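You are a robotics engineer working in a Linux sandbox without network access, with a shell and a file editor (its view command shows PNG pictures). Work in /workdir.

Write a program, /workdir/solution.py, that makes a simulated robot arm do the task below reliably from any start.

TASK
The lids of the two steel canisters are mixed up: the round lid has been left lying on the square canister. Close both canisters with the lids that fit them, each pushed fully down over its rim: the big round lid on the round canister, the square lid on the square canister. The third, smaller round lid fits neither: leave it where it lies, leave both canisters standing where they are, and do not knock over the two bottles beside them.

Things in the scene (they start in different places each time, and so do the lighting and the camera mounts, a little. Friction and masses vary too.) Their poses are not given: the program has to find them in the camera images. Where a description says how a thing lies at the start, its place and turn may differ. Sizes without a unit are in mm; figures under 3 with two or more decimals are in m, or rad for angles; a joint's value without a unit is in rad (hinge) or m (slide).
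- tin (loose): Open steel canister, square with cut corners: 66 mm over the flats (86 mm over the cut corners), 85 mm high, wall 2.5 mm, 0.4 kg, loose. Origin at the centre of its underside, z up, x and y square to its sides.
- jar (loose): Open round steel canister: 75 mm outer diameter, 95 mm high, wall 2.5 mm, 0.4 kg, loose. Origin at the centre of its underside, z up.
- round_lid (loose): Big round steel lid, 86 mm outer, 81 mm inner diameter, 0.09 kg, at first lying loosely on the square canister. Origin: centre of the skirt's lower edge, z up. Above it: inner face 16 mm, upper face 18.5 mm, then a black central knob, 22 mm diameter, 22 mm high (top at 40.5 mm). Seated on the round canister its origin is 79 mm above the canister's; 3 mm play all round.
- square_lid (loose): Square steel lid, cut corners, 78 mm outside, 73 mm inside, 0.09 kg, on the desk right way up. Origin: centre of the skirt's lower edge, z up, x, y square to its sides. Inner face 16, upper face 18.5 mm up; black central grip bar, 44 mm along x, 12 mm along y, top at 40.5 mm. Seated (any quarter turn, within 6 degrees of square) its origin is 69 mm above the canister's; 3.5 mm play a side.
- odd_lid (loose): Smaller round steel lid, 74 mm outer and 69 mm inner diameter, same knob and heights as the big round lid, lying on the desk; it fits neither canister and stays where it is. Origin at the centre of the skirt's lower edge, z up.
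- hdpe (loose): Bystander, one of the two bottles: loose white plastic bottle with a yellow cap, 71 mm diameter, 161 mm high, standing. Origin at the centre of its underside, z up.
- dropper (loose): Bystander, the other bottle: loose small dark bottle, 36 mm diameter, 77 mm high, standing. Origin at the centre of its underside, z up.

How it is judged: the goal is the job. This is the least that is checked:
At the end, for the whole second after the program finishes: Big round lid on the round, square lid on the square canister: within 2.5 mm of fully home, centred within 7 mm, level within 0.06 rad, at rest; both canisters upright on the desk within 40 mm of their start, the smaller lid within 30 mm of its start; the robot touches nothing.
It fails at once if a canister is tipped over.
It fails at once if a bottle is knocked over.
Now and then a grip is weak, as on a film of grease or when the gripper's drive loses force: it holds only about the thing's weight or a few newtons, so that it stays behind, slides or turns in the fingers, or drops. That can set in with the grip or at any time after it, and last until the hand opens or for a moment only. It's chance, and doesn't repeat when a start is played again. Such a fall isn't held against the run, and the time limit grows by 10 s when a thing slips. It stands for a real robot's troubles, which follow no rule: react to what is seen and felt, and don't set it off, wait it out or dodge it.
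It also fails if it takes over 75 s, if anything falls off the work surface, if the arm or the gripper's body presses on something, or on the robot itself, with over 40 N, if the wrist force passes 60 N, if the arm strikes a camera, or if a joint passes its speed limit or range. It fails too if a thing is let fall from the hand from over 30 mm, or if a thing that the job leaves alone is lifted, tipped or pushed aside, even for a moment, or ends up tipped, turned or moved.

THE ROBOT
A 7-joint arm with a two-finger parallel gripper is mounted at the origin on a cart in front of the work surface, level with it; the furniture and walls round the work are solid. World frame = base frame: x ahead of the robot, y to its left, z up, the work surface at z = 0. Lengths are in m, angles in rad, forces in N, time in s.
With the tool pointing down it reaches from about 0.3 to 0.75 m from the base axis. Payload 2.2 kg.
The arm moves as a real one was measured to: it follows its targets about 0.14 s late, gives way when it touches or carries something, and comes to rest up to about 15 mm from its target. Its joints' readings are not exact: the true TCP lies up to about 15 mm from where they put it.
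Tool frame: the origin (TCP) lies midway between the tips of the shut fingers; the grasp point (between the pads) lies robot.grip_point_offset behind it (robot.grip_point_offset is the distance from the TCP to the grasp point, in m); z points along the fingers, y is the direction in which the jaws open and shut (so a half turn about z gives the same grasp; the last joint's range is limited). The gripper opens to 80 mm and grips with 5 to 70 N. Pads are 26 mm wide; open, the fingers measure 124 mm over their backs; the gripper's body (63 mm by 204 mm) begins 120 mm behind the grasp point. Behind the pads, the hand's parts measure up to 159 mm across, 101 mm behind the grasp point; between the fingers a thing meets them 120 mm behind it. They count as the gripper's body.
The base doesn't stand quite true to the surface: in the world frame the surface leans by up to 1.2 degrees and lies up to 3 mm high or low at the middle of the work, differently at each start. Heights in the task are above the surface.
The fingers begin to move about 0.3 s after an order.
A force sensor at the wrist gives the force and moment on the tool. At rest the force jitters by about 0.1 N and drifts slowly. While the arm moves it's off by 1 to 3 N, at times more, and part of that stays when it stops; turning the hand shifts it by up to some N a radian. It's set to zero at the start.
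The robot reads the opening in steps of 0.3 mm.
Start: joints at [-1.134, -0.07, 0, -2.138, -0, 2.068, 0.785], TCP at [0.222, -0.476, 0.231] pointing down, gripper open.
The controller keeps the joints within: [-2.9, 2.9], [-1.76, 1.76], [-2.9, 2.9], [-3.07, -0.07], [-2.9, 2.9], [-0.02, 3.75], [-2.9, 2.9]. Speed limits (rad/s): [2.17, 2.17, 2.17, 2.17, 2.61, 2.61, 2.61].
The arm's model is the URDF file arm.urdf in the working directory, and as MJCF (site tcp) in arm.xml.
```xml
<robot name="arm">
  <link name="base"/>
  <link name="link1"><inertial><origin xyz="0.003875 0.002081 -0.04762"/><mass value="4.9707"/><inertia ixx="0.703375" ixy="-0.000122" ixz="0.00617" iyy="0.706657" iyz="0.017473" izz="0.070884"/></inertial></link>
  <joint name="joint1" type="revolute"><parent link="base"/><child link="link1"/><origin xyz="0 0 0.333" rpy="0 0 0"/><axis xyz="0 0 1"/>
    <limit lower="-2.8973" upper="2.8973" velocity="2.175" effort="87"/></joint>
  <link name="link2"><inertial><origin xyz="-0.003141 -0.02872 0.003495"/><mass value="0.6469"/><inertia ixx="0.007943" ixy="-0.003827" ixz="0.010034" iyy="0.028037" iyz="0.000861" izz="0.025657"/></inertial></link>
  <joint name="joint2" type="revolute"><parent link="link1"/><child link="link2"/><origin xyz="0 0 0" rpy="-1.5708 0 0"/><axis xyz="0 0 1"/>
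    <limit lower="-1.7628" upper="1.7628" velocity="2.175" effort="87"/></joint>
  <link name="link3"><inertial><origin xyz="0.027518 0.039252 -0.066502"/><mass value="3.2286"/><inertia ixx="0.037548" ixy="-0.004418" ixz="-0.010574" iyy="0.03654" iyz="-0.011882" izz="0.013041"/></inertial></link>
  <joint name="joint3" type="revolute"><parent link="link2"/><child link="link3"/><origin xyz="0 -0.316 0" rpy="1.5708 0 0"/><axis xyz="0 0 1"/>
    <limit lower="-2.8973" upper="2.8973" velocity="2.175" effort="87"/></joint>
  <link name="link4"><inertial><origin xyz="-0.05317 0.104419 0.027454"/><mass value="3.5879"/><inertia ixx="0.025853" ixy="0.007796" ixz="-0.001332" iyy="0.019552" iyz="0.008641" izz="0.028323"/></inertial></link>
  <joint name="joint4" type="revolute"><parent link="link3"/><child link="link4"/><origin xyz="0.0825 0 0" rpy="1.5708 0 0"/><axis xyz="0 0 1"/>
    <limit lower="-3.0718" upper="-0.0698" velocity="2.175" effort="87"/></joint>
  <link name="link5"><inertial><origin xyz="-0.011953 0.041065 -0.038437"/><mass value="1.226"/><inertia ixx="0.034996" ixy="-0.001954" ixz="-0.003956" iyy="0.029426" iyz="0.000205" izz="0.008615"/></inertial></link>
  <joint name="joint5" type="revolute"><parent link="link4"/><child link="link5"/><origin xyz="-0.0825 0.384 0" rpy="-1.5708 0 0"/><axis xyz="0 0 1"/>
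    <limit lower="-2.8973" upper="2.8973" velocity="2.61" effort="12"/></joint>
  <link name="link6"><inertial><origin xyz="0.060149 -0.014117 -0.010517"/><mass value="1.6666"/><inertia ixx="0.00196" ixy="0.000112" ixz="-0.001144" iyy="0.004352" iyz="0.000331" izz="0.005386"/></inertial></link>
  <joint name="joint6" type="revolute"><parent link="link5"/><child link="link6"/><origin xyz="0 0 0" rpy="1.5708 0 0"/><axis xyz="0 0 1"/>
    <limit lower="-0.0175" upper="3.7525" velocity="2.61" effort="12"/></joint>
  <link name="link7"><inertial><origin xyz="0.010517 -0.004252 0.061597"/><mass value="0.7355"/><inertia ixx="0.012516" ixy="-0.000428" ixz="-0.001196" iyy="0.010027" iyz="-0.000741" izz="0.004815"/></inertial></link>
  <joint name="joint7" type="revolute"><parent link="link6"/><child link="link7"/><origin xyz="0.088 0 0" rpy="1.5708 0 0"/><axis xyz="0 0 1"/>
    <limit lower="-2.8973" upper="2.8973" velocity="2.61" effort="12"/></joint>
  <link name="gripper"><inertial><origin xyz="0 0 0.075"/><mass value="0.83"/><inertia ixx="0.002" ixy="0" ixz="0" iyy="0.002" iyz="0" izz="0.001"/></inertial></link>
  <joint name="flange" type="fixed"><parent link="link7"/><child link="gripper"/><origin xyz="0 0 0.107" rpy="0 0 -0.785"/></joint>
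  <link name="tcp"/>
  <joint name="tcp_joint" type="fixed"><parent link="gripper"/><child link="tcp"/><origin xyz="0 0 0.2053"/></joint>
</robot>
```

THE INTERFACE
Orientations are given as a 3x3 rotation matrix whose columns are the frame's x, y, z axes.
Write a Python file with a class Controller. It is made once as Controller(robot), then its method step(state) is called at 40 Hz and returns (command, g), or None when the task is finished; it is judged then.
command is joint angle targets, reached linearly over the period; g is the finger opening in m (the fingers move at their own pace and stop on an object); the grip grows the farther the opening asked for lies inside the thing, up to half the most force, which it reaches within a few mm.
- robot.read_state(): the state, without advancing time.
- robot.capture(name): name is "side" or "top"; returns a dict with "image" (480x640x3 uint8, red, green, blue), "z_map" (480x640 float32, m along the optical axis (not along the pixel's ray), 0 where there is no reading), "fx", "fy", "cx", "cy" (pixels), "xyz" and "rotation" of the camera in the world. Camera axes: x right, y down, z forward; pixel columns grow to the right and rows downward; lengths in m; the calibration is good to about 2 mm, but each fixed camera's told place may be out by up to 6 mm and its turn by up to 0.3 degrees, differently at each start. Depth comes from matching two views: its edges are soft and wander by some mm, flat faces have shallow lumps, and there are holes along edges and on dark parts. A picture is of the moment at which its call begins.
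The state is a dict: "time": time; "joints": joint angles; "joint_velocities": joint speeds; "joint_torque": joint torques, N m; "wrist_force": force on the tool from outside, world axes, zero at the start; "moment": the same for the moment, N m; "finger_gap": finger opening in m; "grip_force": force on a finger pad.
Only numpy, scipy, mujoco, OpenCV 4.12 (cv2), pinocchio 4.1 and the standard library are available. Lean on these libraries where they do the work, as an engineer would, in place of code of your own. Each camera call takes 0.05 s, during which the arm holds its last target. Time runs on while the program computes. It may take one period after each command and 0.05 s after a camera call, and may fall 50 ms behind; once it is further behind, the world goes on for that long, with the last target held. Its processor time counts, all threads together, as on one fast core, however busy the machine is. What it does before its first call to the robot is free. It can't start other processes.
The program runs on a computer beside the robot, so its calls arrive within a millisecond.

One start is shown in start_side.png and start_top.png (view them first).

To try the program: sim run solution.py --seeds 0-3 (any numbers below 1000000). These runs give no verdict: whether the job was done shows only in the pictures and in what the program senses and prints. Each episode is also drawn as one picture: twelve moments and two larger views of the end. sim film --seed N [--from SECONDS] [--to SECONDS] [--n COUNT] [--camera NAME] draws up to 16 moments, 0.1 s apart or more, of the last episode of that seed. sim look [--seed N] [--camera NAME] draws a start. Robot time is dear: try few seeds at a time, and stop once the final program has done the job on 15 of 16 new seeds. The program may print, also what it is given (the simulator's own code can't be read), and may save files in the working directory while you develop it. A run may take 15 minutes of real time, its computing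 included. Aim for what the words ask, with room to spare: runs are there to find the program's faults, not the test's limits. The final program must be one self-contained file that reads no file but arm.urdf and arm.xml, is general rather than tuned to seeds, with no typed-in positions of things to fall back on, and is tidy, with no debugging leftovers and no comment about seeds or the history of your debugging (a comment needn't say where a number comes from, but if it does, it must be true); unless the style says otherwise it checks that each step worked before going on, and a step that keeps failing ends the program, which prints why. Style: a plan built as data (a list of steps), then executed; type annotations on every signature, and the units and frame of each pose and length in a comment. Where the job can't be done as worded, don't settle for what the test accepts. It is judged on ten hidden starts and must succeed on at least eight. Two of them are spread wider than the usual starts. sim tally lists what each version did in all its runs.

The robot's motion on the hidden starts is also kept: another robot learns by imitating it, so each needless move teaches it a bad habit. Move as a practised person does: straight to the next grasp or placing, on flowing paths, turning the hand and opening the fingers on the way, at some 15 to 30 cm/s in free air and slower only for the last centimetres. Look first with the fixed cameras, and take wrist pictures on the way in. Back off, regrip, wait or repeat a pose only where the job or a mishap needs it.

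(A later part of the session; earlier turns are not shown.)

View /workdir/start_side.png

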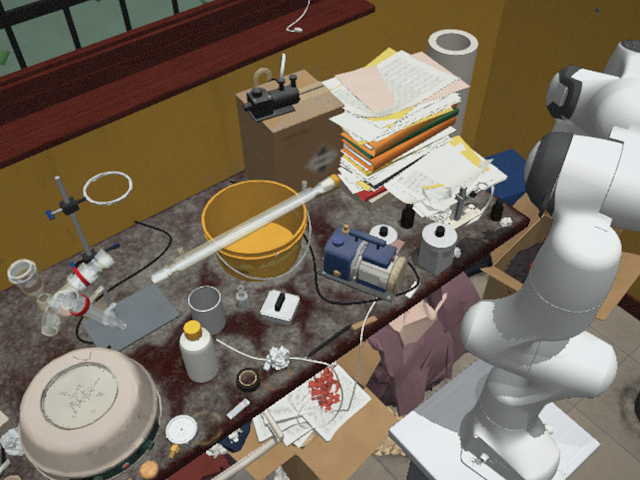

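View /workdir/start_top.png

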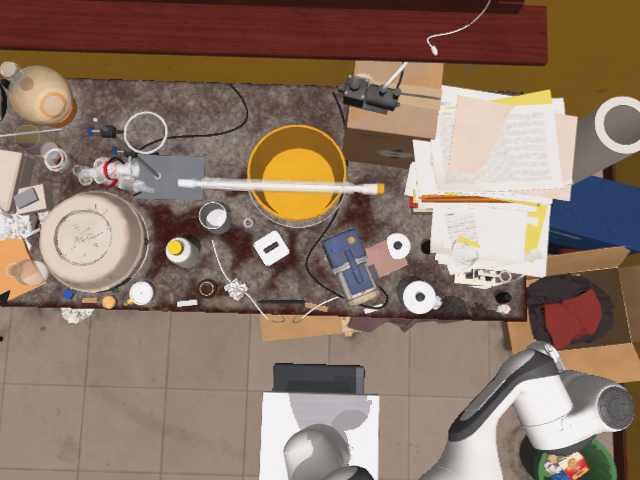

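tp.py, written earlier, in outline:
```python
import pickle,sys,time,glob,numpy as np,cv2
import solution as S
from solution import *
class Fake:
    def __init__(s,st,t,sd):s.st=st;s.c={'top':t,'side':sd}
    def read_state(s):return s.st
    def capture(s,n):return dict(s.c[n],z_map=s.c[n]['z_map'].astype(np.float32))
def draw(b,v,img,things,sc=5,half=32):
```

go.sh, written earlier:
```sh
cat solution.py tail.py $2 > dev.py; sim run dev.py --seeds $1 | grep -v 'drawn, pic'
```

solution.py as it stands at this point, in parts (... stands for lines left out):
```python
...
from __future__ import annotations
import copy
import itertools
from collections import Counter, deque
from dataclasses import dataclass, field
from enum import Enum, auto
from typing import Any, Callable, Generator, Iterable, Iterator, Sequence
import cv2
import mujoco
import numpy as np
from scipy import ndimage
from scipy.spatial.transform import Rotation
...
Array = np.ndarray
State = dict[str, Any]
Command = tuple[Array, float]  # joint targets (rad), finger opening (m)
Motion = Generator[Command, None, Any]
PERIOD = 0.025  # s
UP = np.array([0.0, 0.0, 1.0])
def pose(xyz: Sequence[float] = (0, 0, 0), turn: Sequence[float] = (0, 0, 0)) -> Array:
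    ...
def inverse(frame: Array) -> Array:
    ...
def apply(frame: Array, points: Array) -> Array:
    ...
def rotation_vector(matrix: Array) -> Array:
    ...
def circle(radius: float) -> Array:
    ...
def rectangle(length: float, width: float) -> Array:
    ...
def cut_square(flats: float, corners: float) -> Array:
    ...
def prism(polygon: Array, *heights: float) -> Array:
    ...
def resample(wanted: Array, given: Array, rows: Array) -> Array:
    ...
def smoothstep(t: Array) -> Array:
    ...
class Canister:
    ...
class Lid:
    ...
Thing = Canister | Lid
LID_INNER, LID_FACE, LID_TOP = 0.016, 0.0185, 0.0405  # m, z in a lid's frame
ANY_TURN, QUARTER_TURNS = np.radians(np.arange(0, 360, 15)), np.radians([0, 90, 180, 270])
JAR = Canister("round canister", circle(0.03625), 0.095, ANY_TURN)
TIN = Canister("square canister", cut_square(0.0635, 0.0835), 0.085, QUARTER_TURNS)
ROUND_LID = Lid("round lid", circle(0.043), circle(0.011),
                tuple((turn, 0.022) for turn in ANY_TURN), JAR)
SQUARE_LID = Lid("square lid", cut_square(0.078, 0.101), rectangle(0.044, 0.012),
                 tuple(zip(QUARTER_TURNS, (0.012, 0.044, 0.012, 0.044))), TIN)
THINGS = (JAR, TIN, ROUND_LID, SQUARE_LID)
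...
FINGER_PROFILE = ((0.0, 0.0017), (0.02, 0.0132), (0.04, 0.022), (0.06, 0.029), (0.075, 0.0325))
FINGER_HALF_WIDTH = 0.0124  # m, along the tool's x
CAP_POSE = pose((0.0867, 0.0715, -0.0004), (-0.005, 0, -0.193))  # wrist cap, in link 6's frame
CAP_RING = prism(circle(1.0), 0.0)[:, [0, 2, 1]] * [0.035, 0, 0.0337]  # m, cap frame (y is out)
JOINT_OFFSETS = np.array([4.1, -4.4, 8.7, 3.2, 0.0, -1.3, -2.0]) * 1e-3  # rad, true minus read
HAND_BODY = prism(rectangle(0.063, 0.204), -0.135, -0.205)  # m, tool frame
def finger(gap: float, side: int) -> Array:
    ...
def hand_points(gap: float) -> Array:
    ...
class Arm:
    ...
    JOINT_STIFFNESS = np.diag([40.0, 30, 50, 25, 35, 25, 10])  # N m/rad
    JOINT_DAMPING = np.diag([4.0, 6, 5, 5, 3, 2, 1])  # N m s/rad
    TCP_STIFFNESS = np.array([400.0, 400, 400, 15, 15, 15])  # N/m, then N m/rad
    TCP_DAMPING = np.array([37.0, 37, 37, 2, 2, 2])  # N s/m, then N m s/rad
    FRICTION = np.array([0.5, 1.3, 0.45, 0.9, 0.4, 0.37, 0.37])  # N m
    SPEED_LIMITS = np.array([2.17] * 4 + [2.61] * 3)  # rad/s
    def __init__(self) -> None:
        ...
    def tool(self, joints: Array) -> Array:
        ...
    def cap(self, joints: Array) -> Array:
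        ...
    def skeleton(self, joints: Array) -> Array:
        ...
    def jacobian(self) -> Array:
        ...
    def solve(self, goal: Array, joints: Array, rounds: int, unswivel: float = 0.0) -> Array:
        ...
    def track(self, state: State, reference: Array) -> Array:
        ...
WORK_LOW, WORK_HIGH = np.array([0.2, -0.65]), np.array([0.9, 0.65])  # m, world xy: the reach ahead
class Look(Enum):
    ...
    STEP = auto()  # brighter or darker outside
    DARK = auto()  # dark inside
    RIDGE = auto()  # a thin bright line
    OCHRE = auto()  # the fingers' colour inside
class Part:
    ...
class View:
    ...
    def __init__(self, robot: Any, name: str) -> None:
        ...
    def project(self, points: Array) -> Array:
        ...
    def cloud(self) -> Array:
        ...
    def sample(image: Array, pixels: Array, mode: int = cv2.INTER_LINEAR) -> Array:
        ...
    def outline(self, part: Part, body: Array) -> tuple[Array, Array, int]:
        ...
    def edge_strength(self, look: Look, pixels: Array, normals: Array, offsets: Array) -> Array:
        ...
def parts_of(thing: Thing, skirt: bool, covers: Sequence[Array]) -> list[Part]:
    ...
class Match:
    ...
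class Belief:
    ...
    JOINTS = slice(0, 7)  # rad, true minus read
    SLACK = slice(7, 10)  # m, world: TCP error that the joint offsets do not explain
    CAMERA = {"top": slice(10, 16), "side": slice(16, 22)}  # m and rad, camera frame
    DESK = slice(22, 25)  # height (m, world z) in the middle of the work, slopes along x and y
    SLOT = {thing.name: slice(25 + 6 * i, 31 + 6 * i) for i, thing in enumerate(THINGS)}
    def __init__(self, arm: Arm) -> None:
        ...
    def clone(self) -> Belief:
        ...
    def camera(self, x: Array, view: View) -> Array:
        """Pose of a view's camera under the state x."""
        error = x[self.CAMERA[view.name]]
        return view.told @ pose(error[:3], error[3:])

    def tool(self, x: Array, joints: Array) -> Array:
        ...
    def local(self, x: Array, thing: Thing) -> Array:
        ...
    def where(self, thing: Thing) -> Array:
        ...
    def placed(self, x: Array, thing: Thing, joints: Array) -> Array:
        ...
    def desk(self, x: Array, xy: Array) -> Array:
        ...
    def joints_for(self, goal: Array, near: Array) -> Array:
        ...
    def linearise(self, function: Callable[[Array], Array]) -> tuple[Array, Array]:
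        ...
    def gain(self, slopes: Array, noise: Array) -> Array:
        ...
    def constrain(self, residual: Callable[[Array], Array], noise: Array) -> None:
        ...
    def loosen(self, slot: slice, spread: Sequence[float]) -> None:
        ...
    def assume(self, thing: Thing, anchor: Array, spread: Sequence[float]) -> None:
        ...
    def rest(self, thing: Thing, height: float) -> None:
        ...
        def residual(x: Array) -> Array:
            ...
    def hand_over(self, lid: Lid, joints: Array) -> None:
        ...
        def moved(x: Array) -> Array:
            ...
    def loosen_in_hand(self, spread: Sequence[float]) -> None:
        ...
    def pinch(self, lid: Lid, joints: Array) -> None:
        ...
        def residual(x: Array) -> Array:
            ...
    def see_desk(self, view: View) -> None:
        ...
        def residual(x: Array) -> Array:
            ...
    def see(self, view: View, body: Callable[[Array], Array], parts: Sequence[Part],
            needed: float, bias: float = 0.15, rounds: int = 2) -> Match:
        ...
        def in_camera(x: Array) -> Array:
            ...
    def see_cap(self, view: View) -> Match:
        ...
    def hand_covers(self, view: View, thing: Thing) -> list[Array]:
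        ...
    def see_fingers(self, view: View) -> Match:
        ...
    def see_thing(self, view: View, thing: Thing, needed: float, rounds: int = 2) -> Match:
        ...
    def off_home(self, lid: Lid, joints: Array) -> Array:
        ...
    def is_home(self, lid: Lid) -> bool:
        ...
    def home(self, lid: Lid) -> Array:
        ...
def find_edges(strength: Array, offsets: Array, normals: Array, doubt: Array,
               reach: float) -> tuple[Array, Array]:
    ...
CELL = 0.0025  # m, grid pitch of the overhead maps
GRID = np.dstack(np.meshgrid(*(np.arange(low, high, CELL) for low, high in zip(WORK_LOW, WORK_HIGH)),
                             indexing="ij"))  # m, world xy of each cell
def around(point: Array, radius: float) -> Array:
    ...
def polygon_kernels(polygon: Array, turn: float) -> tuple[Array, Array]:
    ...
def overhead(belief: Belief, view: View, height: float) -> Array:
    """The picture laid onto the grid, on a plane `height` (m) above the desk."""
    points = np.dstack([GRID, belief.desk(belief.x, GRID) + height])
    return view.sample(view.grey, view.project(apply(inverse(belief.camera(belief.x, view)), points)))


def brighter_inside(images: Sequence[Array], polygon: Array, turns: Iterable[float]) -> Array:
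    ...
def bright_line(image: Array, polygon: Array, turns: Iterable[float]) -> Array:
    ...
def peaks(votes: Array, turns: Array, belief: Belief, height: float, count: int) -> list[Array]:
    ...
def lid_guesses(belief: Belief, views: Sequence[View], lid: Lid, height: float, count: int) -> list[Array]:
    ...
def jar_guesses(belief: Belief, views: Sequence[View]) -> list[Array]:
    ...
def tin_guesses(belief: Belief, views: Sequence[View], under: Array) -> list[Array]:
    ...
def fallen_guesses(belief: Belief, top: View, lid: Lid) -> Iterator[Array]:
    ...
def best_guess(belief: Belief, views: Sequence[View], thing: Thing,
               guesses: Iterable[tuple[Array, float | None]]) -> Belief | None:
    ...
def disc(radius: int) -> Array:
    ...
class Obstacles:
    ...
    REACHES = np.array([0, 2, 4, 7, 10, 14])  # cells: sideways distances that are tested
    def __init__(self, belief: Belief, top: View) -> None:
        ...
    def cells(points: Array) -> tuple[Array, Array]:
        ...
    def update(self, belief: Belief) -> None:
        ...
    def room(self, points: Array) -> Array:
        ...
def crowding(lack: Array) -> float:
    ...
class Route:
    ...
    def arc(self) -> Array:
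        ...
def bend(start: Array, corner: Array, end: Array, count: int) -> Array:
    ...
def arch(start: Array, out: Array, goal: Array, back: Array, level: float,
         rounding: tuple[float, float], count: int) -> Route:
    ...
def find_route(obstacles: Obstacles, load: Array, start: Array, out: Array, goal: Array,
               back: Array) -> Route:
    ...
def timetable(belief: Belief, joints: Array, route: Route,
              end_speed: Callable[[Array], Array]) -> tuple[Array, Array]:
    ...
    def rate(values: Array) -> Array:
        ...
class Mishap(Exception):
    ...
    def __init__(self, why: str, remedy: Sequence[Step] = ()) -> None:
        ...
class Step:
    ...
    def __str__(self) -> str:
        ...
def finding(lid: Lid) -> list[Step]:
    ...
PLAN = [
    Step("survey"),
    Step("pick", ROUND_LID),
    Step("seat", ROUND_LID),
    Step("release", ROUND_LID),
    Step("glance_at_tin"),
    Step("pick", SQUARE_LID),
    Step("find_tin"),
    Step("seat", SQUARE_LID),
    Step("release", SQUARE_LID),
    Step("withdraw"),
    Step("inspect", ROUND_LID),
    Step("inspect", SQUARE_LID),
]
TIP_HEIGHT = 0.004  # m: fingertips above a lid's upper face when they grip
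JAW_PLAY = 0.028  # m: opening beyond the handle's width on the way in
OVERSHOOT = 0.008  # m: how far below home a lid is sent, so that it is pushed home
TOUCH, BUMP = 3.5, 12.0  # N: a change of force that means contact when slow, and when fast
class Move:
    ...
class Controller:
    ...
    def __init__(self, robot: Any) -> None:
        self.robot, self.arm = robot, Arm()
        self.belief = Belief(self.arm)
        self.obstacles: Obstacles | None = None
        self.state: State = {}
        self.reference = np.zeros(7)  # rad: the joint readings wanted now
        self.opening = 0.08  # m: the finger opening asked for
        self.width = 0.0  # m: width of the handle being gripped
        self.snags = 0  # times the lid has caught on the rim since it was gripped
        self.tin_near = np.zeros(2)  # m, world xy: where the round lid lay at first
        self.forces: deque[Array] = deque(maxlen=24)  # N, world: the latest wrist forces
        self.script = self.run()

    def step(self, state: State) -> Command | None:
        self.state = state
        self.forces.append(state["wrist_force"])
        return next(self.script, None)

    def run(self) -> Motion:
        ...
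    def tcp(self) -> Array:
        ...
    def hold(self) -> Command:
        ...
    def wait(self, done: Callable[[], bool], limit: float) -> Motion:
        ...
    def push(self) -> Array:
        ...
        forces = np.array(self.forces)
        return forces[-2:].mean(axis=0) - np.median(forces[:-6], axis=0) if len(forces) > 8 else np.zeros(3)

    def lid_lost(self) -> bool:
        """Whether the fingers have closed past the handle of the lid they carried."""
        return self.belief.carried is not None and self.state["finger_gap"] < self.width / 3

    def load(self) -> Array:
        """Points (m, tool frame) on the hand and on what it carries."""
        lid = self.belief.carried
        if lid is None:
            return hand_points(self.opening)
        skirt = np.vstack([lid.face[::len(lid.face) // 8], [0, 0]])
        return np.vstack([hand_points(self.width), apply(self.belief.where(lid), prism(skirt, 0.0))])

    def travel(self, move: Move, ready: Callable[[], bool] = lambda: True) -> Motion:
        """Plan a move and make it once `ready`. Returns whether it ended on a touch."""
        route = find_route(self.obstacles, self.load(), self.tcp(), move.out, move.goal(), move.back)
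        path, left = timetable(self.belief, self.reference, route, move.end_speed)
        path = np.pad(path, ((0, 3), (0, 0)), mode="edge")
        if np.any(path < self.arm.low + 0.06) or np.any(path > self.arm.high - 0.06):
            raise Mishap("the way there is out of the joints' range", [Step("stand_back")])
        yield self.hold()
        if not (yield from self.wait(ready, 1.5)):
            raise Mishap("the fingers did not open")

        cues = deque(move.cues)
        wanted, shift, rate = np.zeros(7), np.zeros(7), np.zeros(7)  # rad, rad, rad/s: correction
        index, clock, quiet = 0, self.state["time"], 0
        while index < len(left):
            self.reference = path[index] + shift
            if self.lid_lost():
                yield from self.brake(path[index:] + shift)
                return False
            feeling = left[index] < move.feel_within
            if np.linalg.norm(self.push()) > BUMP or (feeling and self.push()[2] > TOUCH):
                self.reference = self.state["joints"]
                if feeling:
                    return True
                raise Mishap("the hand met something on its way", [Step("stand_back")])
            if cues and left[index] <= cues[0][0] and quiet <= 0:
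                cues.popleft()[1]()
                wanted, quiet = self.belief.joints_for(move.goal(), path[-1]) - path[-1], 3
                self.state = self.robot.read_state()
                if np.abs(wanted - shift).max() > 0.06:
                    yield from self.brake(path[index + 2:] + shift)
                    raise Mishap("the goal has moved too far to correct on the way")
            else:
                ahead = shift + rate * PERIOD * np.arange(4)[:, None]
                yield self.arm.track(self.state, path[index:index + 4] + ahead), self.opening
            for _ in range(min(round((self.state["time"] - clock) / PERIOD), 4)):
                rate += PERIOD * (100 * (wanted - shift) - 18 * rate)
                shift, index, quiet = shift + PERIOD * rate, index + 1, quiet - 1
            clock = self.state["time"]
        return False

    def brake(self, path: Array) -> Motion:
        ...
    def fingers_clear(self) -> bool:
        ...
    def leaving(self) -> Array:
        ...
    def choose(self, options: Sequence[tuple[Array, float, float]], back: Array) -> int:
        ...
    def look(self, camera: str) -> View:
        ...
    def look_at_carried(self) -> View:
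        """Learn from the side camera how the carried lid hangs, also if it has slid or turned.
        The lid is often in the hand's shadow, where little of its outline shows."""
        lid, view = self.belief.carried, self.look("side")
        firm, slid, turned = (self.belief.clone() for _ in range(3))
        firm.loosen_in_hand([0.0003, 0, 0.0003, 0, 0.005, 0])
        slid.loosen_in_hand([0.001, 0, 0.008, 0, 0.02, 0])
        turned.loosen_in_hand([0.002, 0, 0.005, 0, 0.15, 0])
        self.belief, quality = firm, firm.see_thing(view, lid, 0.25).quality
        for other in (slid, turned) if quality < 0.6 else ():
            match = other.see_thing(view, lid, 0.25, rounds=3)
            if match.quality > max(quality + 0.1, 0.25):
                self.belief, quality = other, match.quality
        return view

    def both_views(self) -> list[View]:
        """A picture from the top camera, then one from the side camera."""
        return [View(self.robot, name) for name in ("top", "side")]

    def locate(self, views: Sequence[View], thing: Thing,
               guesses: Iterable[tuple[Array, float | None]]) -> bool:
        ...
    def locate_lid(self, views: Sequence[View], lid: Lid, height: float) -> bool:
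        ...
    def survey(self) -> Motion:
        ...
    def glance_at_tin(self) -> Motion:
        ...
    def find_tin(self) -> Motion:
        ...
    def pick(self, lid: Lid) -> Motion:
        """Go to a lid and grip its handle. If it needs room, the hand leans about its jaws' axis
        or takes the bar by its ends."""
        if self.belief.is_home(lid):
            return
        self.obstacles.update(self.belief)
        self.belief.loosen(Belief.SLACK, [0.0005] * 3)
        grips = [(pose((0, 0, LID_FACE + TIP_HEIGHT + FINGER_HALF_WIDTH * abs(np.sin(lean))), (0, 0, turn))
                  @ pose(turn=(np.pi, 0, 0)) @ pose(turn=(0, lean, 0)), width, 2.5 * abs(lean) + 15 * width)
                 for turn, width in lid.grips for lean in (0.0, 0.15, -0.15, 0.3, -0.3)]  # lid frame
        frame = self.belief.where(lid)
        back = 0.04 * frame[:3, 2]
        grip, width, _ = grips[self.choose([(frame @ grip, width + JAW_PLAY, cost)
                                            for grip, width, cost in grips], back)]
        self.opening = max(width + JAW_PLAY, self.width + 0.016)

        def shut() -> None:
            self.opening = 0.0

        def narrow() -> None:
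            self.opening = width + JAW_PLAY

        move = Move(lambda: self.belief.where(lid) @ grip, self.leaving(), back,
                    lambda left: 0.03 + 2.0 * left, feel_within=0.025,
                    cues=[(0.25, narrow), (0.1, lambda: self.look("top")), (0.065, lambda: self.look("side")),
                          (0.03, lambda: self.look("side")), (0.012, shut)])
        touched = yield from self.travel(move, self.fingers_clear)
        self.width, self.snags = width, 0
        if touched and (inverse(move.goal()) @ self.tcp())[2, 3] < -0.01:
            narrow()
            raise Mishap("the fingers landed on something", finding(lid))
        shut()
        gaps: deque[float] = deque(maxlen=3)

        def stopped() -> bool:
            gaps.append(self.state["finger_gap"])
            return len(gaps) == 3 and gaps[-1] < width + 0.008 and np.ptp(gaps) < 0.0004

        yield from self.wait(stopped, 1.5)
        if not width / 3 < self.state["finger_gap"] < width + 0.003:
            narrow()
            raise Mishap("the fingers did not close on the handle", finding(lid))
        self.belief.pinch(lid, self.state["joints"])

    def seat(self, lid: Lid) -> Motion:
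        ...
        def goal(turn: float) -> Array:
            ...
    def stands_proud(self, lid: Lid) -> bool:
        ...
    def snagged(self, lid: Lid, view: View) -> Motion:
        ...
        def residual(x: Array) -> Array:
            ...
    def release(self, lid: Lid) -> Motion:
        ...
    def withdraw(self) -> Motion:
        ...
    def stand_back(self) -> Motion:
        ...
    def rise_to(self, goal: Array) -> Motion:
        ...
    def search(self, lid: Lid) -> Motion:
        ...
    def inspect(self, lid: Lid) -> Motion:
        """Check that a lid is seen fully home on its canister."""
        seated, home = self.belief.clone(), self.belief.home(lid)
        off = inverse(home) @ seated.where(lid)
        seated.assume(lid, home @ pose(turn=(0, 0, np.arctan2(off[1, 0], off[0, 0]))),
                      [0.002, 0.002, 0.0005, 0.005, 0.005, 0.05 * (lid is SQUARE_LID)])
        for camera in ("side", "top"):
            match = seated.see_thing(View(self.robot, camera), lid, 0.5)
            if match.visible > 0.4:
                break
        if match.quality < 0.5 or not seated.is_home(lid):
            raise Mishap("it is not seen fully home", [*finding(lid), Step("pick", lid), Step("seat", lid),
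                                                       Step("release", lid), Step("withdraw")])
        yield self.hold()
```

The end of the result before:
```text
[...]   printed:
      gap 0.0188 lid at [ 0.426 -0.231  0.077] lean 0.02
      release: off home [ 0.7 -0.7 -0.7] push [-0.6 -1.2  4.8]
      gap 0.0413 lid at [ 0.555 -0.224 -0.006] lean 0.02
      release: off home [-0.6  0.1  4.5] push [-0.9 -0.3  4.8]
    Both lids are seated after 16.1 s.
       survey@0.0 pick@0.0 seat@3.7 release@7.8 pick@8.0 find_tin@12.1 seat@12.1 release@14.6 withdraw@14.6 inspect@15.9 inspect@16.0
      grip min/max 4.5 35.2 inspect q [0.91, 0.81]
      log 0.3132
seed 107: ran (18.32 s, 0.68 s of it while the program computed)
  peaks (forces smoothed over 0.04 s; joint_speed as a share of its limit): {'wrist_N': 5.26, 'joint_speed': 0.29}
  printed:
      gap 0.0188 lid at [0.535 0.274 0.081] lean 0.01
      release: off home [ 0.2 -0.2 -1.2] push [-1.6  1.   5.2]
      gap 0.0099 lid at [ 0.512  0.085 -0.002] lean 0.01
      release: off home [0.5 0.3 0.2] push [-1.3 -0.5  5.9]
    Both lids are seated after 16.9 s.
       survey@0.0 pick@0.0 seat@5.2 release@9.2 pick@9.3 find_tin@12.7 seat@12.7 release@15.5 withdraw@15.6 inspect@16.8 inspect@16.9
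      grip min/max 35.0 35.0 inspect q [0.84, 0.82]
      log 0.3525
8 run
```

```bash
cd /workdir; python ev.py 0.3377 >/dev/null; cp pics/a.png pics/c.png;  python ev.py 0.3132 | tail -22; python -c "
import cv2,numpy as np
a,c=cv2.imread('pics/a.png'),cv2.imread('pics/c.png');cv2.imwrite('pics/a.png',np.vstack([a[:300],a[450:1050],c[:150],c[450:1050]]))"; ls pics | grep _106
```

View /workdir/pics/a.png

View /workdir/pics/b.png

```text
6.34 side DARK vis 0.54 q 1.00 [ 0.2  0.1 -0.7]
6.34 side OCHRE vis 0.68 q 0.79 [0.4 0.8 0.3]
6.34 side STEP vis 0.69 q 0.66 [ 0.4 -0.  -0.2]
6.69 side DARK vis 0.55 q 1.00 [ 0.  -0.  -0.1]
6.69 side OCHRE vis 0.67 q 0.84 [0.  0.1 0. ]
6.69 side STEP vis 0.67 q 0.72 [ 0.   0.  -0.1]
7.89 top RIDGE vis 1.00 q 0.92 [2.2 1.7 0.1]
7.89 side RIDGE vis 0.00 q 0.00 [0. 0. 0.]
10.62 top DARK vis 1.00 q 0.97 [-0.2  0.   0.6]
10.82 side DARK vis 0.54 q 1.00 [-0.1  0.1  0.2]
10.82 side OCHRE vis 1.00 q 0.94 [ 0.2 -0.   0.1]
11.10 side DARK vis 0.53 q 1.00 [-0.   0.   0.1]
11.10 side OCHRE vis 1.00 q 1.00 [0. 0. 0.]
13.10 top DARK vis 1.00 q 0.92 [-0.1 -0.   0.2]
13.30 side DARK vis 0.54 q 1.00 [-0. -0.  0.]
13.30 side OCHRE vis 0.66 q 1.00 [ 0.2 -0.3  0.3]
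13.30 side STEP vis 0.66 q 0.76 [-1.4  1.3 -2.4]
13.65 side DARK vis 0.54 q 1.00 [ 0. -0. -0.]
13.65 side OCHRE vis 0.67 q 1.00 [ 0.  -0.1  0.1]
13.65 side STEP vis 0.71 q 0.67 [-0.3  0.3 -0.6]
15.90 side STEP vis 1.00 q 0.91 [0.9 0.1 0. ]
15.97 side STEP vis 0.95 q 0.81 [ 1.8 -2.3  0.2]
film_38_106.png
```

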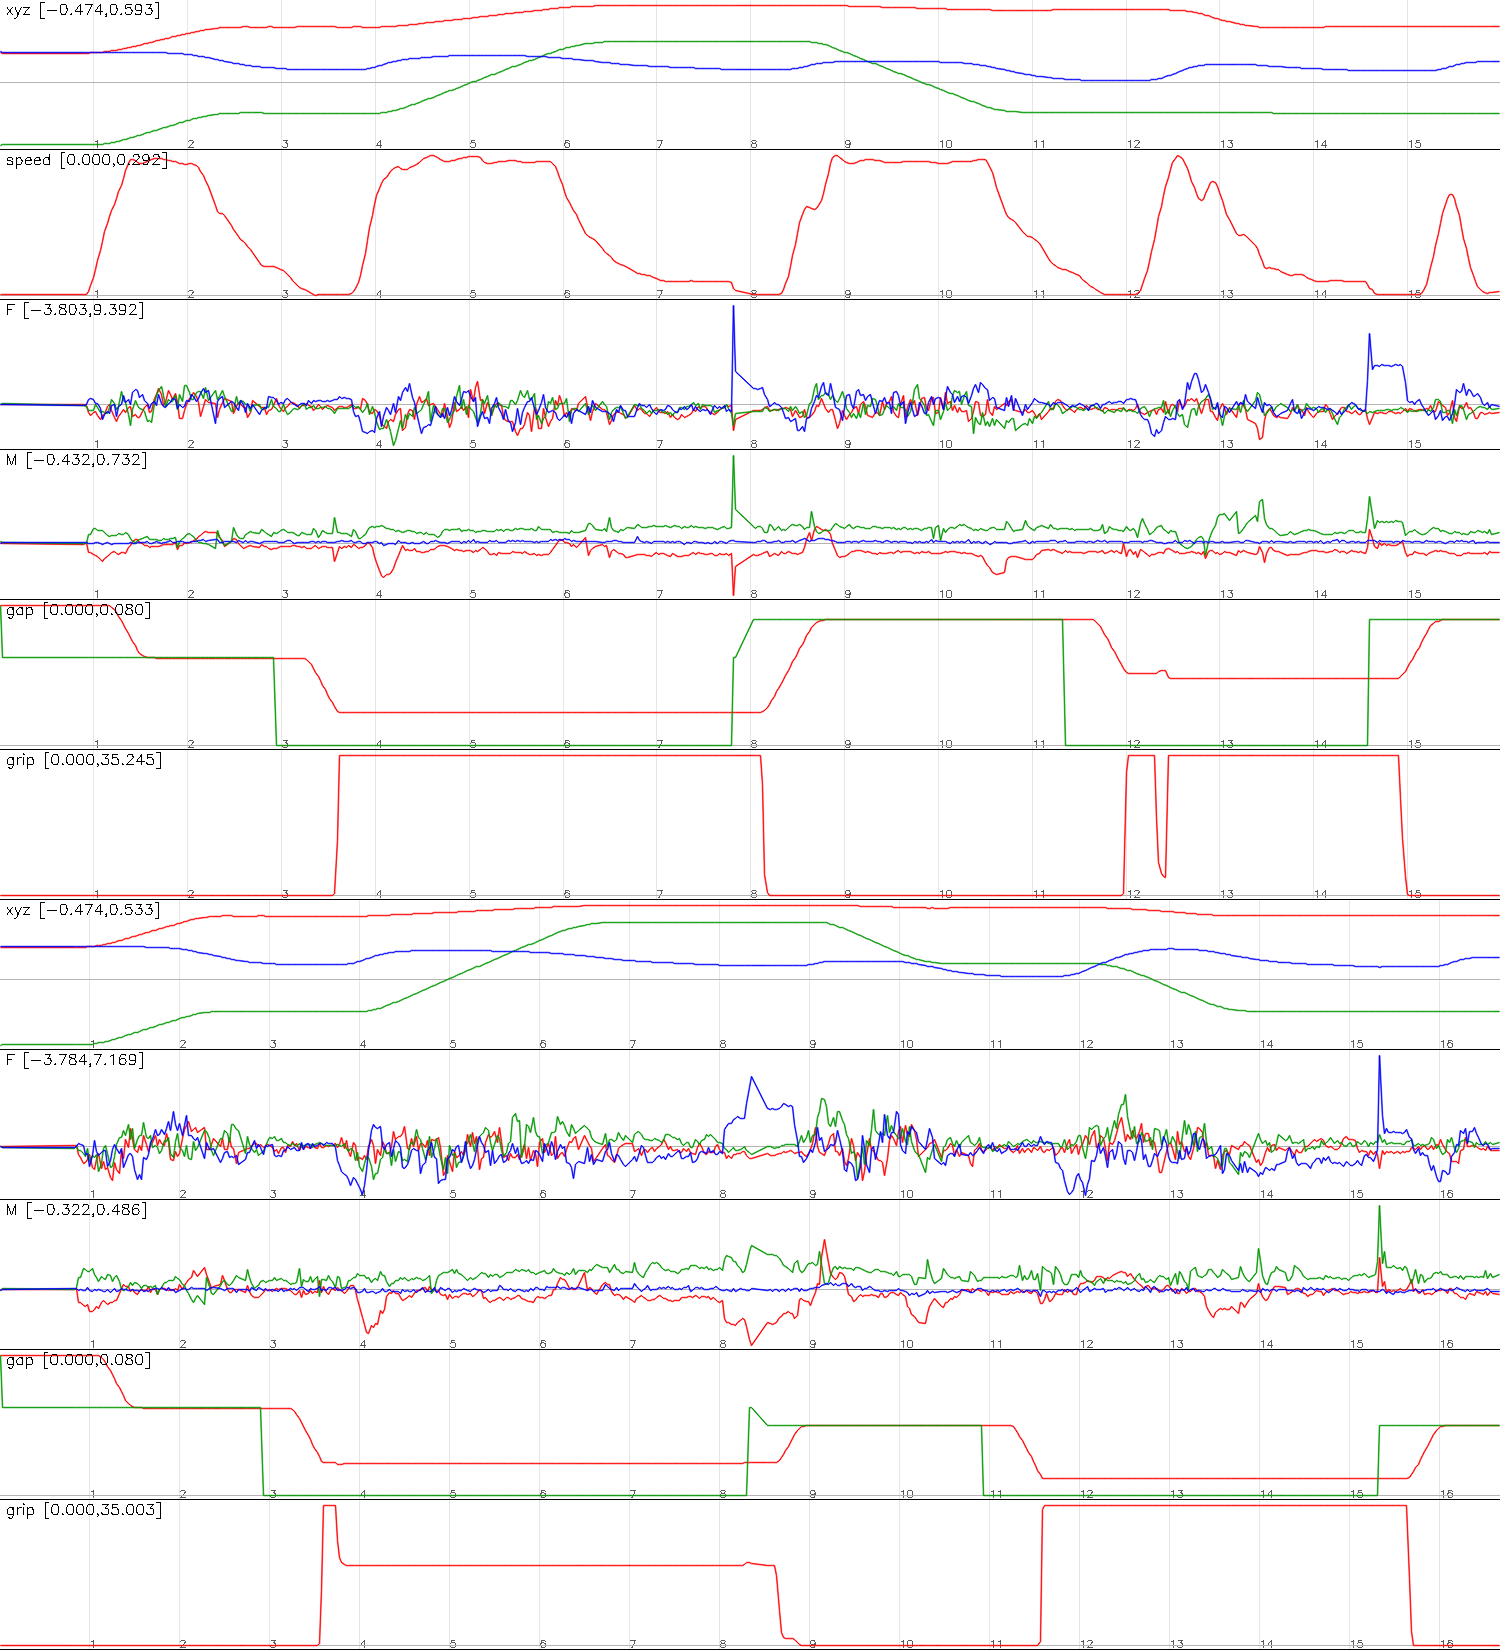

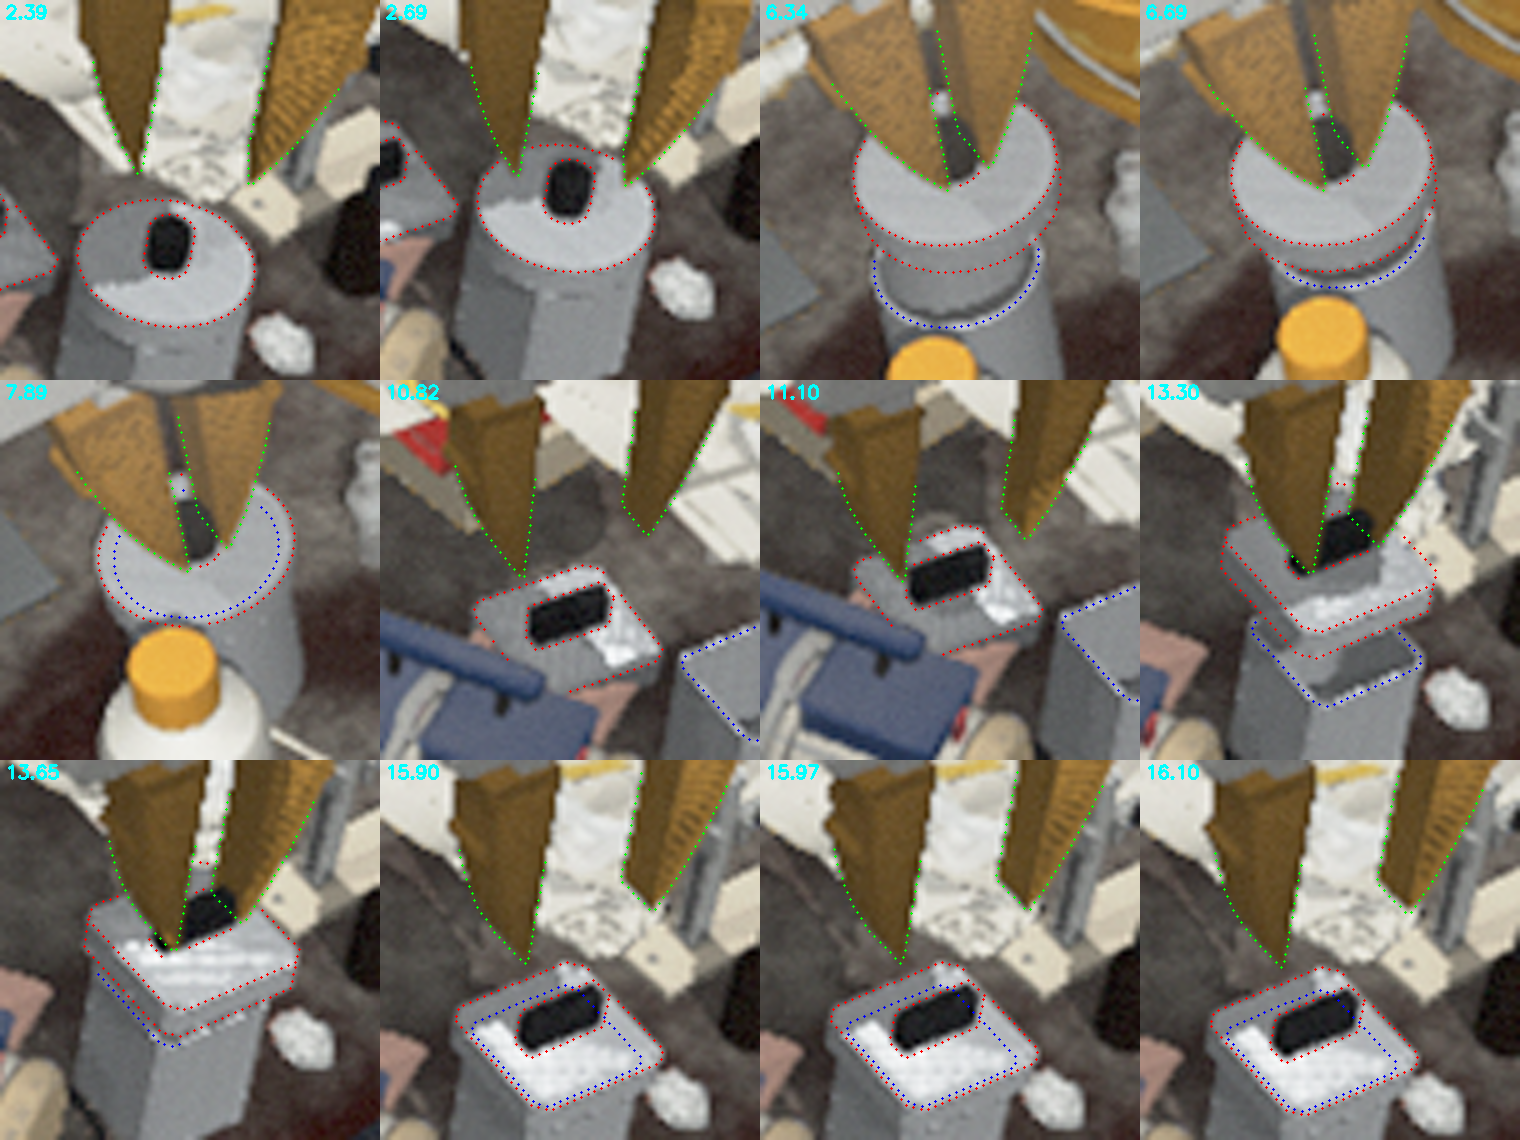

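```bash
cd /workdir; python - <<'E'
s=open('solution.py').read()
def R(a,b):
    global s
    assert s.count(a)==1,(s.count(a),a);s=s.replace(a,b)
def B(a,b,new):
    global s
    i=s.index(a);j=s.index(b,i) if b else len(s);s=s[:i]+new+s[j:]
B("        firm, slid, turned =","        return view\n\n    def both",'''        firm, slid, turned = (self.belief.clone() for _ in range(3))
        firm.loosen_in_hand([0.0003, 0, 0.0003, 0, 0.005, 0])
        slid.loosen(Belief.SLOT[lid.name], [0.0005, 0.0005, 0.008, 0.01, 0.01, 0])
        turned.loosen_in_hand([0.002, 0, 0.005, 0, 0.15, 0])
        before = self.belief.placed(self.belief.x, lid, view.joints)[:3, 3]
        choice, quality = firm, firm.see_thing(view, lid, 0.25).quality
        moved = np.linalg.norm(firm.placed(firm.x, lid, view.joints)[:3, 3] - before)
        if self.grip_wavered() or moved > 0.002:
            choice, quality = slid, slid.see_thing(view, lid, 0.25, rounds=3).quality
        for other in (slid, turned):
            if quality < 0.6 and other is not choice:
                rival = other.see_thing(view, lid, 0.25, rounds=3).quality
                if rival > max(quality + 0.1, 0.25):
                    choice, quality = other, rival
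        self.belief = choice
        self.grips.clear()
''')
R('''    def load(self)''','''    def grip_wavered(self) -> bool:
        """Whether the opening or the grip force has changed since the lid was last seen."""
        return len(self.grips) > 3 and bool(np.any(np.ptp(self.grips[2:], axis=0) > [0.0008, 8.0]))

    def load(self)''')
R('''        self.script = self.run()''','''        self.grips: list[tuple[float, float]] = []  # finger gap (m) and grip force (N), each period
        self.script = self.run()''')
R('''        return next(self.script''','''        if self.belief.carried:
            self.grips.append((state["finger_gap"], state["grip_force"]))
        return next(self.script''')
R('''        self.belief.pinch(lid, self.state["joints"])
''','''        self.belief.pinch(lid, self.state["joints"])
        self.grips.clear()
''')
R("self.opening = max(width + JAW_PLAY, self.width + 0.016)","self.opening = width + JAW_PLAY")
R('''        def narrow() -> None:
            self.opening = width + JAW_PLAY

''','')
R("(0.25, narrow), ","")
s=s.replace("            narrow()\n","            self.opening = width + JAW_PLAY\n")
R('''        if np.any(path < self.arm.low + 0.06) or np.any(path > self.arm.high - 0.06):
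            raise Mishap("the way there is out of the joints' range", [Step("stand_back")])
''','''        short = np.linalg.norm(self.belief.tool(self.belief.x, path[-1])[:3, 3] - move.goal()[:3, 3])
        if short > 0.005 or np.any(path < self.arm.low + 0.06) or np.any(path > self.arm.high - 0.06):
            raise Mishap("the way there is out of the arm's reach", [Step("stand_back")])
''')
open('solution.py','w').write(s)
E
cat > ti.py <<'E'
from tp import *
N={t.name:t for t in THINGS};A=Arm()
for f in sorted(glob.glob('data/r_*')):
    _,pics,_,_=pickle.load(open(f,'rb'));n,st,d,(x,an,car)=pics[-1];v=View(Fake(st,d,d),'side');o=[]
    for lid in(ROUND_LID,SQUARE_LID):
      for dz in(0,-.005,-.008,-.016):
        b=Belief(A);b.cov*=1e-3;b.x=x.copy();b.anchors={N[k]:a for k,a in an.items()};home=b.home(lid);off=inverse(home)@b.where(lid)
        b.assume(lid,home@pose((0,0,dz),(0,0,np.arctan2(off[1,0],off[0,0]))),[.002,.002,.0005,.005,.005,.05*(lid is SQUARE_LID)])
        m=b.see_thing(v,lid,.3);o.append('%.2f/%.1f'%(m.quality,1e3*np.linalg.norm(b.off_home(lid,v.joints)[:2,3])))
      o.append('|')
    print(f,*o)
E
python ti.py
cat > hook2.py <<'E'
def HOOK(s):
    st={'t':None,'done':False,'c':None};base=_C.step
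    def step(self,state):
        cfg=CFG.get(KEY(self)) if self.pics else None
        if cfg and not st['done'] and self.belief.carried is (ROUND_LID,SQUARE_LID)[cfg[1]]:
            lid=self.belief.carried
            if st['t'] is None:st['t']=state['time']
            dt=state['time']-st['t']
            if cfg[0]=='behind':
                if dt<cfg[2]:self.state=state;return self.hold()[0],self.width+.004
                st['done']=True
            if cfg[0]=='snag' and dt>.5 and lid.canister in self.belief.anchors:
                st['done']=True;self.belief.anchors[lid.canister]=pose(cfg[2])@self.belief.anchors[lid.canister]
        return base(self,state)
    _C.step=step
KEY=lambda s:'%.4f'%s.pics[0][2]['xyz'][0]
CFG={'0.3519':('behind',0,.15),'0.3162':('behind',1,.1),'0.3712':('snag',0,(.004,-.004,0)),'0.3377':('snag',1,(.005,.002,0))}
E
bash go.sh 100-103 hook2.py
```

```text
data/r_0.3132.pkl 0.90/1.2 0.90/4.6 0.91/6.7 0.83/12.2 | 0.81/3.8 0.79/7.8 0.81/10.1 0.17/0.0 |
data/r_0.3162.pkl 0.96/0.8 0.95/3.8 0.95/5.6 0.84/10.3 | 0.79/0.6 0.77/3.7 0.81/6.0 0.53/11.9 |
data/r_0.3377.pkl 0.94/0.8 0.92/4.0 0.91/5.9 0.86/11.0 | 0.85/1.2 0.82/5.1 0.80/7.5 0.65/13.6 |
data/r_0.3519.pkl 0.97/0.7 0.94/3.6 0.90/6.0 0.64/12.3 | 0.85/1.5 0.82/2.9 0.82/4.7 0.73/9.8 |
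data/r_0.3525.pkl 0.85/0.4 0.85/3.8 0.83/6.0 0.66/12.3 | 0.82/1.1 0.82/3.9 0.82/5.9 0.83/11.0 |
data/r_0.3557.pkl 0.00/0.0 0.00/0.0 0.00/0.0 0.00/0.0 | 0.64/0.5 0.63/3.2 0.63/5.1 0.59/10.7 |
data/r_0.3673.pkl 0.00/0.0 0.00/0.0 0.00/0.0 0.00/0.0 | 0.87/1.1 0.85/4.2 0.88/6.1 0.75/11.2 |
data/r_0.3712.pkl 0.84/1.0 0.77/4.9 0.74/7.3 0.33/12.5 | 0.87/1.8 0.86/4.8 0.83/6.8 0.74/12.0 |
seed 100: ran (25.49 s, 0.94 s of it while the program computed)
  peaks (forces smoothed over 0.04 s; joint_speed as a share of its limit): {'wrist_N': 5.09, 'joint_speed': 0.44}
  printed:
      gap 0.0188 lid at [0.523 0.326 0.082] lean 0.01
      release: off home [  8.3 451.4  84.2] push [ 0.   0.3 -1.1]
    6.7 s, seat (round lid): the lid has slipped from the fingers
      gap 0.0188 lid at [0.523 0.326 0.082] lean 0.01
      release: off home [ 0.2 -0.3 -1.1] push [-1.5  0.1  5.6]
      gap 0.0099 lid at [ 0.523  0.177 -0.003] lean 0.01
      release: off home [ 0.4  0.5 -0.2] push [-0.1 -0.5  4.1]
    Both lids are seated after 24.1 s.
       survey@0.0 pick@0.0 seat@5.5 release@6.6 stand_back@6.7 search@8.9 pick@9.3 seat@12.1 release@16.2 pick@16.3 find_tin@19.9 seat@19.9 release@22.7 withdraw@22.7 inspect@23.9 inspect@24.0
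      grip min/max 0.0 35.0 inspect q [0.92, 0.88]
      log 0.3519
seed 101: ran (28.01 s, 1.13 s of it while the program computed)
  peaks (forces smoothed over 0.04 s; joint_speed as a share of its limit): {'wrist_N': 4.31, 'joint_speed': 0.55}
  printed:
      gap 0.0188 lid at [ 0.498 -0.29   0.085] lean 0.02
      release: off home [ 0.7  0.3 -0.5] push [-0.3 -0.3  4.1]
      gap 0.0394 lid at [ 0.656 -0.151  0.   ] lean 0.14
      release: off home [203.   40.7 112.6] push [-0.3  0.1 -1.8]
    14.8 s, seat (square lid): the lid has slipped from the fingers
      gap 0.0394 lid at [ 0.658 -0.152  0.   ] lean 0.14
      release: off home [ 0.  -0.1 -1.1] push [-1.2  0.6  4.2]
    Both lids are seated after 26.6 s.
       survey@0.0 pick@0.0 seat@3.6 release@8.4 pick@8.6 find_tin@13.5 seat@13.5 release@14.8 stand_back@14.8 search@17.7 pick@18.2 seat@21.4 release@25.2 withdraw@25.2 inspect@26.5 inspect@26.5
      grip min/max 0.0 35.2 inspect q [0.94, 0.72]
      log 0.3162
seed 102: ran (23.72 s, 0.97 s of it while the program computed)
  peaks (forces smoothed over 0.04 s; joint_speed as a share of its limit): {'wrist_N': 4.14, 'joint_speed': 0.43}
  printed:
      gap 0.0188 lid at [0.592 0.32  0.082] lean 0.01
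    9.2 s, seat (round lid): the lid caught on the rim
      release: off home [-0.2 -0.3 15.5] push [-0.8  0.5  3.7]
    10.3 s, seat (round lid): the lid caught on the rim again
      gap 0.0099 lid at [ 0.639 -0.16  -0.007] lean 0.29
      release: off home [ 1.2 -0.5  0.2] push [-0.5 -0.2  3.9]
    Both lids are seated after 22.3 s.
       survey@0.0 pick@0.0 seat@5.5 seat@9.2 release@10.2 stand_back@10.3 search@12.6 pick@12.9 seat@12.9 release@12.9 pick@13.1 find_tin@16.3 seat@16.3 release@20.9 withdraw@20.9 inspect@22.2 inspect@22.2
      grip min/max 35.0 35.1 inspect q [0.86, 0.86]
      log 0.3712
seed 103: ran (17.93 s, 0.71 s of it while the program computed)
  peaks (forces smoothed over 0.04 s; joint_speed as a share of its limit): {'wrist_N': 5.46, 'joint_speed': 0.33}
  printed:
      gap 0.0188 lid at [ 0.454 -0.232  0.081] lean 0.01
      release: off home [ 0.8 -0.3 -0.1] push [-0.9 -1.1  5.3]
      gap 0.0099 lid at [ 0.514  0.114 -0.004] lean 0.01
      release: off home [-0.4 -0.9  0.2] push [-1.5  0.2  4. ]
    Both lids are seated after 16.5 s.
       survey@0.0 pick@0.0 seat@3.6 release@8.0 pick@8.2 find_tin@11.4 seat@11.4 release@15.1 withdraw@15.2 inspect@16.4 inspect@16.5
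      grip min/max 35.0 35.0 inspect q [0.93, 0.85]
      log 0.3377
4 run
```

```bash
cd /workdir; python - <<'E'
s=open('solution.py').read()
def B(a,b,new):
    global s
    i=s.index(a);j=s.index(b,i) if b else len(s);s=s[:i]+new+s[j:]
B('''        """Check that a lid is seen''',"            raise Mishap(\"it is not seen fully",'''        """Check that a lid is seen fully home on its canister."""
        home = self.belief.home(lid)
        off = inverse(home) @ self.belief.where(lid)
        seen = self.belief.clone()
        seen.assume(lid, home @ pose(turn=(0, 0, np.arctan2(off[1, 0], off[0, 0]))),
                    [0.002, 0.002, 0.003, 0.04, 0.04, 0.05 * (lid is SQUARE_LID)])
        matches = [seen.see_thing(view, lid, 0.45) for view in self.both_views()]
        if not any(match.visible > 0.4 and match.quality > 0.45 for match in matches) or not seen.is_home(lid):
''')
open('solution.py','w').write(s)
s=open('ti.py').read()
s=s.replace("v=View(Fake(st,d,d),'side');","v=View(Fake(st,d,d),'side');w=View(Fake(pics[-2][1],pics[-2][2],d),'top');").replace("[.002,.002,.0005,.005,.005,","[.002,.002,.003,.04,.04,").replace("(0,-.005,-.008,-.016)","(0,-.008)")
s=s.replace("b.assume(lid,home@pose((0,0,dz),","b.anchors[lid.canister]=b.anchors[lid.canister]@pose((0,0,dz));b.assume(lid,home@pose((0,0,dz),")
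s=s.replace("m=b.see_thing(v,lid,.3);o.append('%.2f/%.1f'%(m.quality,1e3*np.linalg.norm(b.off_home(lid,v.joints)[:2,3])))","mt=b.see_thing(w,lid,.45);m=b.see_thing(v,lid,.45);O=b.off_home(lid,v.joints);o.append('[%.1f %.1f xy%.1f z%.1f t%.3f %d]'%(mt.quality,m.quality,1e3*np.linalg.norm(O[:2,3]),O[2,3]*1e3,np.linalg.norm(O[:2,2]),b.is_home(lid)))")
open('ti.py','w').write(s)
s=open('hook2.py').read()
s=s.replace("        return base(self,state)","""            if cfg[0]=='slide' and dt>.5:
                st['done']=True;self.belief.anchors[lid]=self.belief.anchors[lid]@pose(cfg[2],cfg[3]);self.grips.append((0,0))
        return base(self,state)""")
s=s[:s.index('CFG={')]+"CFG={'0.3557':('snag',0,(.011,.006,0)),'0.3673':('snag',1,(-.009,.008,0)),'0.3132':('slide',1,(0,0,.01),(0,0,0)),'0.3525':('slide',0,(0,0,.008),(0,0,0))}\n"
open('hook2.py','w').write(s)
E
python ti.py; bash go.sh 104-107 hook2.py
```

```text
data/r_0.3132.pkl [1.0 0.9 xy1.0 z0.5 t0.004 1] [1.0 0.9 xy1.5 z7.6 t0.006 0] | [0.0 0.8 xy1.4 z2.9 t0.002 1] [0.0 0.8 xy3.8 z8.2 t0.003 0] |
data/r_0.3162.pkl [1.0 0.9 xy1.0 z-0.0 t0.008 1] [1.0 1.0 xy1.4 z7.2 t0.009 0] | [0.0 0.7 xy1.4 z-1.3 t0.031 1] [0.0 0.8 xy2.0 z2.3 t0.067 0] |
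data/r_0.3377.pkl [1.0 0.9 xy1.2 z-0.1 t0.001 1] [1.0 0.9 xy1.6 z7.2 t0.004 0] | [0.0 0.9 xy0.6 z0.5 t0.009 1] [0.0 0.8 xy2.8 z5.9 t0.008 0] |
data/r_0.3519.pkl [1.0 0.9 xy0.3 z-0.8 t0.008 1] [1.0 0.9 xy0.6 z6.3 t0.009 0] | [0.9 0.9 xy1.6 z-0.7 t0.014 1] [0.9 0.8 xy1.7 z6.2 t0.016 0] |
data/r_0.3525.pkl [1.0 0.9 xy0.5 z-0.5 t0.009 1] [1.0 0.8 xy0.9 z6.0 t0.013 0] | [1.0 0.8 xy1.4 z-0.7 t0.010 1] [0.9 0.8 xy1.9 z6.0 t0.012 0] |
data/r_0.3557.pkl [1.0 0.0 xy1.3 z-0.2 t0.018 1] [1.0 0.0 xy2.2 z1.4 t0.022 1] | [0.9 0.6 xy0.6 z-0.5 t0.007 1] [0.9 0.6 xy0.9 z6.4 t0.009 0] |
data/r_0.3673.pkl [1.0 0.0 xy0.3 z-0.5 t0.016 1] [1.0 0.0 xy1.0 z1.2 t0.023 1] | [1.0 0.9 xy0.7 z0.6 t0.013 1] [0.0 0.8 xy3.0 z4.9 t0.012 0] |
data/r_0.3712.pkl [0.9 0.8 xy3.8 z-0.7 t0.007 1] [0.9 0.7 xy3.7 z5.9 t0.004 0] | [0.0 0.9 xy1.6 z0.7 t0.018 1] [0.0 0.9 xy3.6 z5.4 t0.020 0] |
seed 104: ran (19.89 s, 3.24 s of it while the program computed)
  peaks (forces smoothed over 0.04 s; joint_speed as a share of its limit): {'wrist_N': 4.2, 'joint_speed': 0.44}
  printed:
      gap 0.0188 lid at [0.587 0.392 0.085] lean 0.02
    9.8 s, seat (round lid): the lid caught on the rim
      release: off home [ 0.3  0.5 15.7] push [-1.1  0.3  4.1]
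    10.9 s, seat (round lid): the lid caught on the rim again
    12.9 s, search (round lid): it is not to be seen right way up
    15.2 s, search (round lid): it is not to be seen right way up
    17.6 s, search (round lid): it is not to be seen right way up
    Giving up: search (round lid) failed 3 times.
       survey@0.0 pick@0.0 seat@5.8 seat@9.8 release@10.8 stand_back@10.9 search@12.9 stand_back@12.9 search@15.2 stand_back@15.2 search@17.6
      grip min/max 35.0 35.0 inspect q [0.36, 0.0]
      log 0.3557
seed 105: ran (44.06 s, 3.06 s of it while the program computed)
  peaks (forces smoothed over 0.04 s; joint_speed as a share of its limit): {'wrist_N': 5.33, 'joint_speed': 0.48}
  printed:
      gap 0.0188 lid at [0.594 0.385 0.082] lean 0.01
      release: off home [126.9 609.7  69.7] push [-0.3 -0.3 -1.4]
    6.6 s, seat (round lid): the lid has slipped from the fingers
      gap 0.0169 lid at [0.594 0.386 0.081] lean 0.01
      release: off home [ 0.3 -0.3 -0.2] push [-0.5 -0.3  4.9]
      gap 0.0092 lid at [ 0.611 -0.182 -0.002] lean 0.29
    24.0 s, seat (square lid): the lid caught on the rim
      release: off home [ 1.1  1.6 16.3] push [-0.6 -0.2  2.3]
    25.0 s, seat (square lid): the lid caught on the rim again
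      gap 0.0095 lid at [0.588 0.391 0.078] lean 0.34
    33.3 s, seat (square lid): the lid caught on the rim
      release: off home [ 0.  -0.  16.3] push [ 0.3 -0.4  2.3]
    34.3 s, seat (square lid): the lid caught on the rim again
      gap 0.0095 lid at [0.588 0.387 0.072] lean 0.23
    42.6 s, seat (square lid): the lid caught on the rim
    Giving up: seat (square lid) failed 5 times.
       survey@0.0 pick@0.0 seat@5.8 release@6.6 stand_back@6.6 search@9.3 pick@9.6 seat@12.7 release@17.2 pick@17.3 find_tin@20.1 seat@20.1 seat@24.0 release@25.0 stand_back@25.0 search@27.7 pick@28.9 seat@31.9 seat@33.3 release@34.3 stand_back@34.3 search@37.0 pick@38.2 seat@41.2
      grip min/max 0.0 35.2 inspect q [0.78, 0.59]
      log 0.3673
seed 106: ran (17.97 s, 0.84 s of it while the program computed)
  peaks (forces smoothed over 0.04 s; joint_speed as a share of its limit): {'wrist_N': 4.11, 'joint_speed': 0.32}
  printed:
      gap 0.0188 lid at [ 0.426 -0.231  0.077] lean 0.02
      release: off home [ 1.1 -0.4 -3.4] push [-0.4 -0.4  3.7]
      gap 0.0398 lid at [ 0.555 -0.224 -0.006] lean 0.02
      release: off home [-0.5 -0.4  0.8] push [-0.7  0.2  4.8]
    Both lids are seated after 16.6 s.
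       survey@0.0 pick@0.0 seat@3.7 release@8.1 pick@8.2 find_tin@12.4 seat@12.4 release@15.0 withdraw@15.1 inspect@16.3 inspect@16.4
      grip min/max 20.6 35.0 inspect q [0.0, 0.87]
      log 0.3132
seed 107: ran (18.5 s, 0.7 s of it while the program computed)
  peaks (forces smoothed over 0.04 s; joint_speed as a share of its limit): {'wrist_N': 4.9, 'joint_speed': 0.29}
  printed:
      gap 0.0188 lid at [0.535 0.274 0.081] lean 0.01
      release: off home [ 0.2 -0.2 -1.4] push [-1.6  0.7  5. ]
      gap 0.0099 lid at [ 0.512  0.085 -0.002] lean 0.01
      release: off home [0.5 0.3 0.2] push [-1.2 -0.7  6.1]
    Both lids are seated after 17.1 s.
       survey@0.0 pick@0.0 seat@5.3 release@9.2 pick@9.4 find_tin@12.8 seat@12.8 release@15.6 withdraw@15.6 inspect@16.9 inspect@17.0
      grip min/max 35.0 35.0 inspect q [1.0, 0.82]
      log 0.3525
4 run
```

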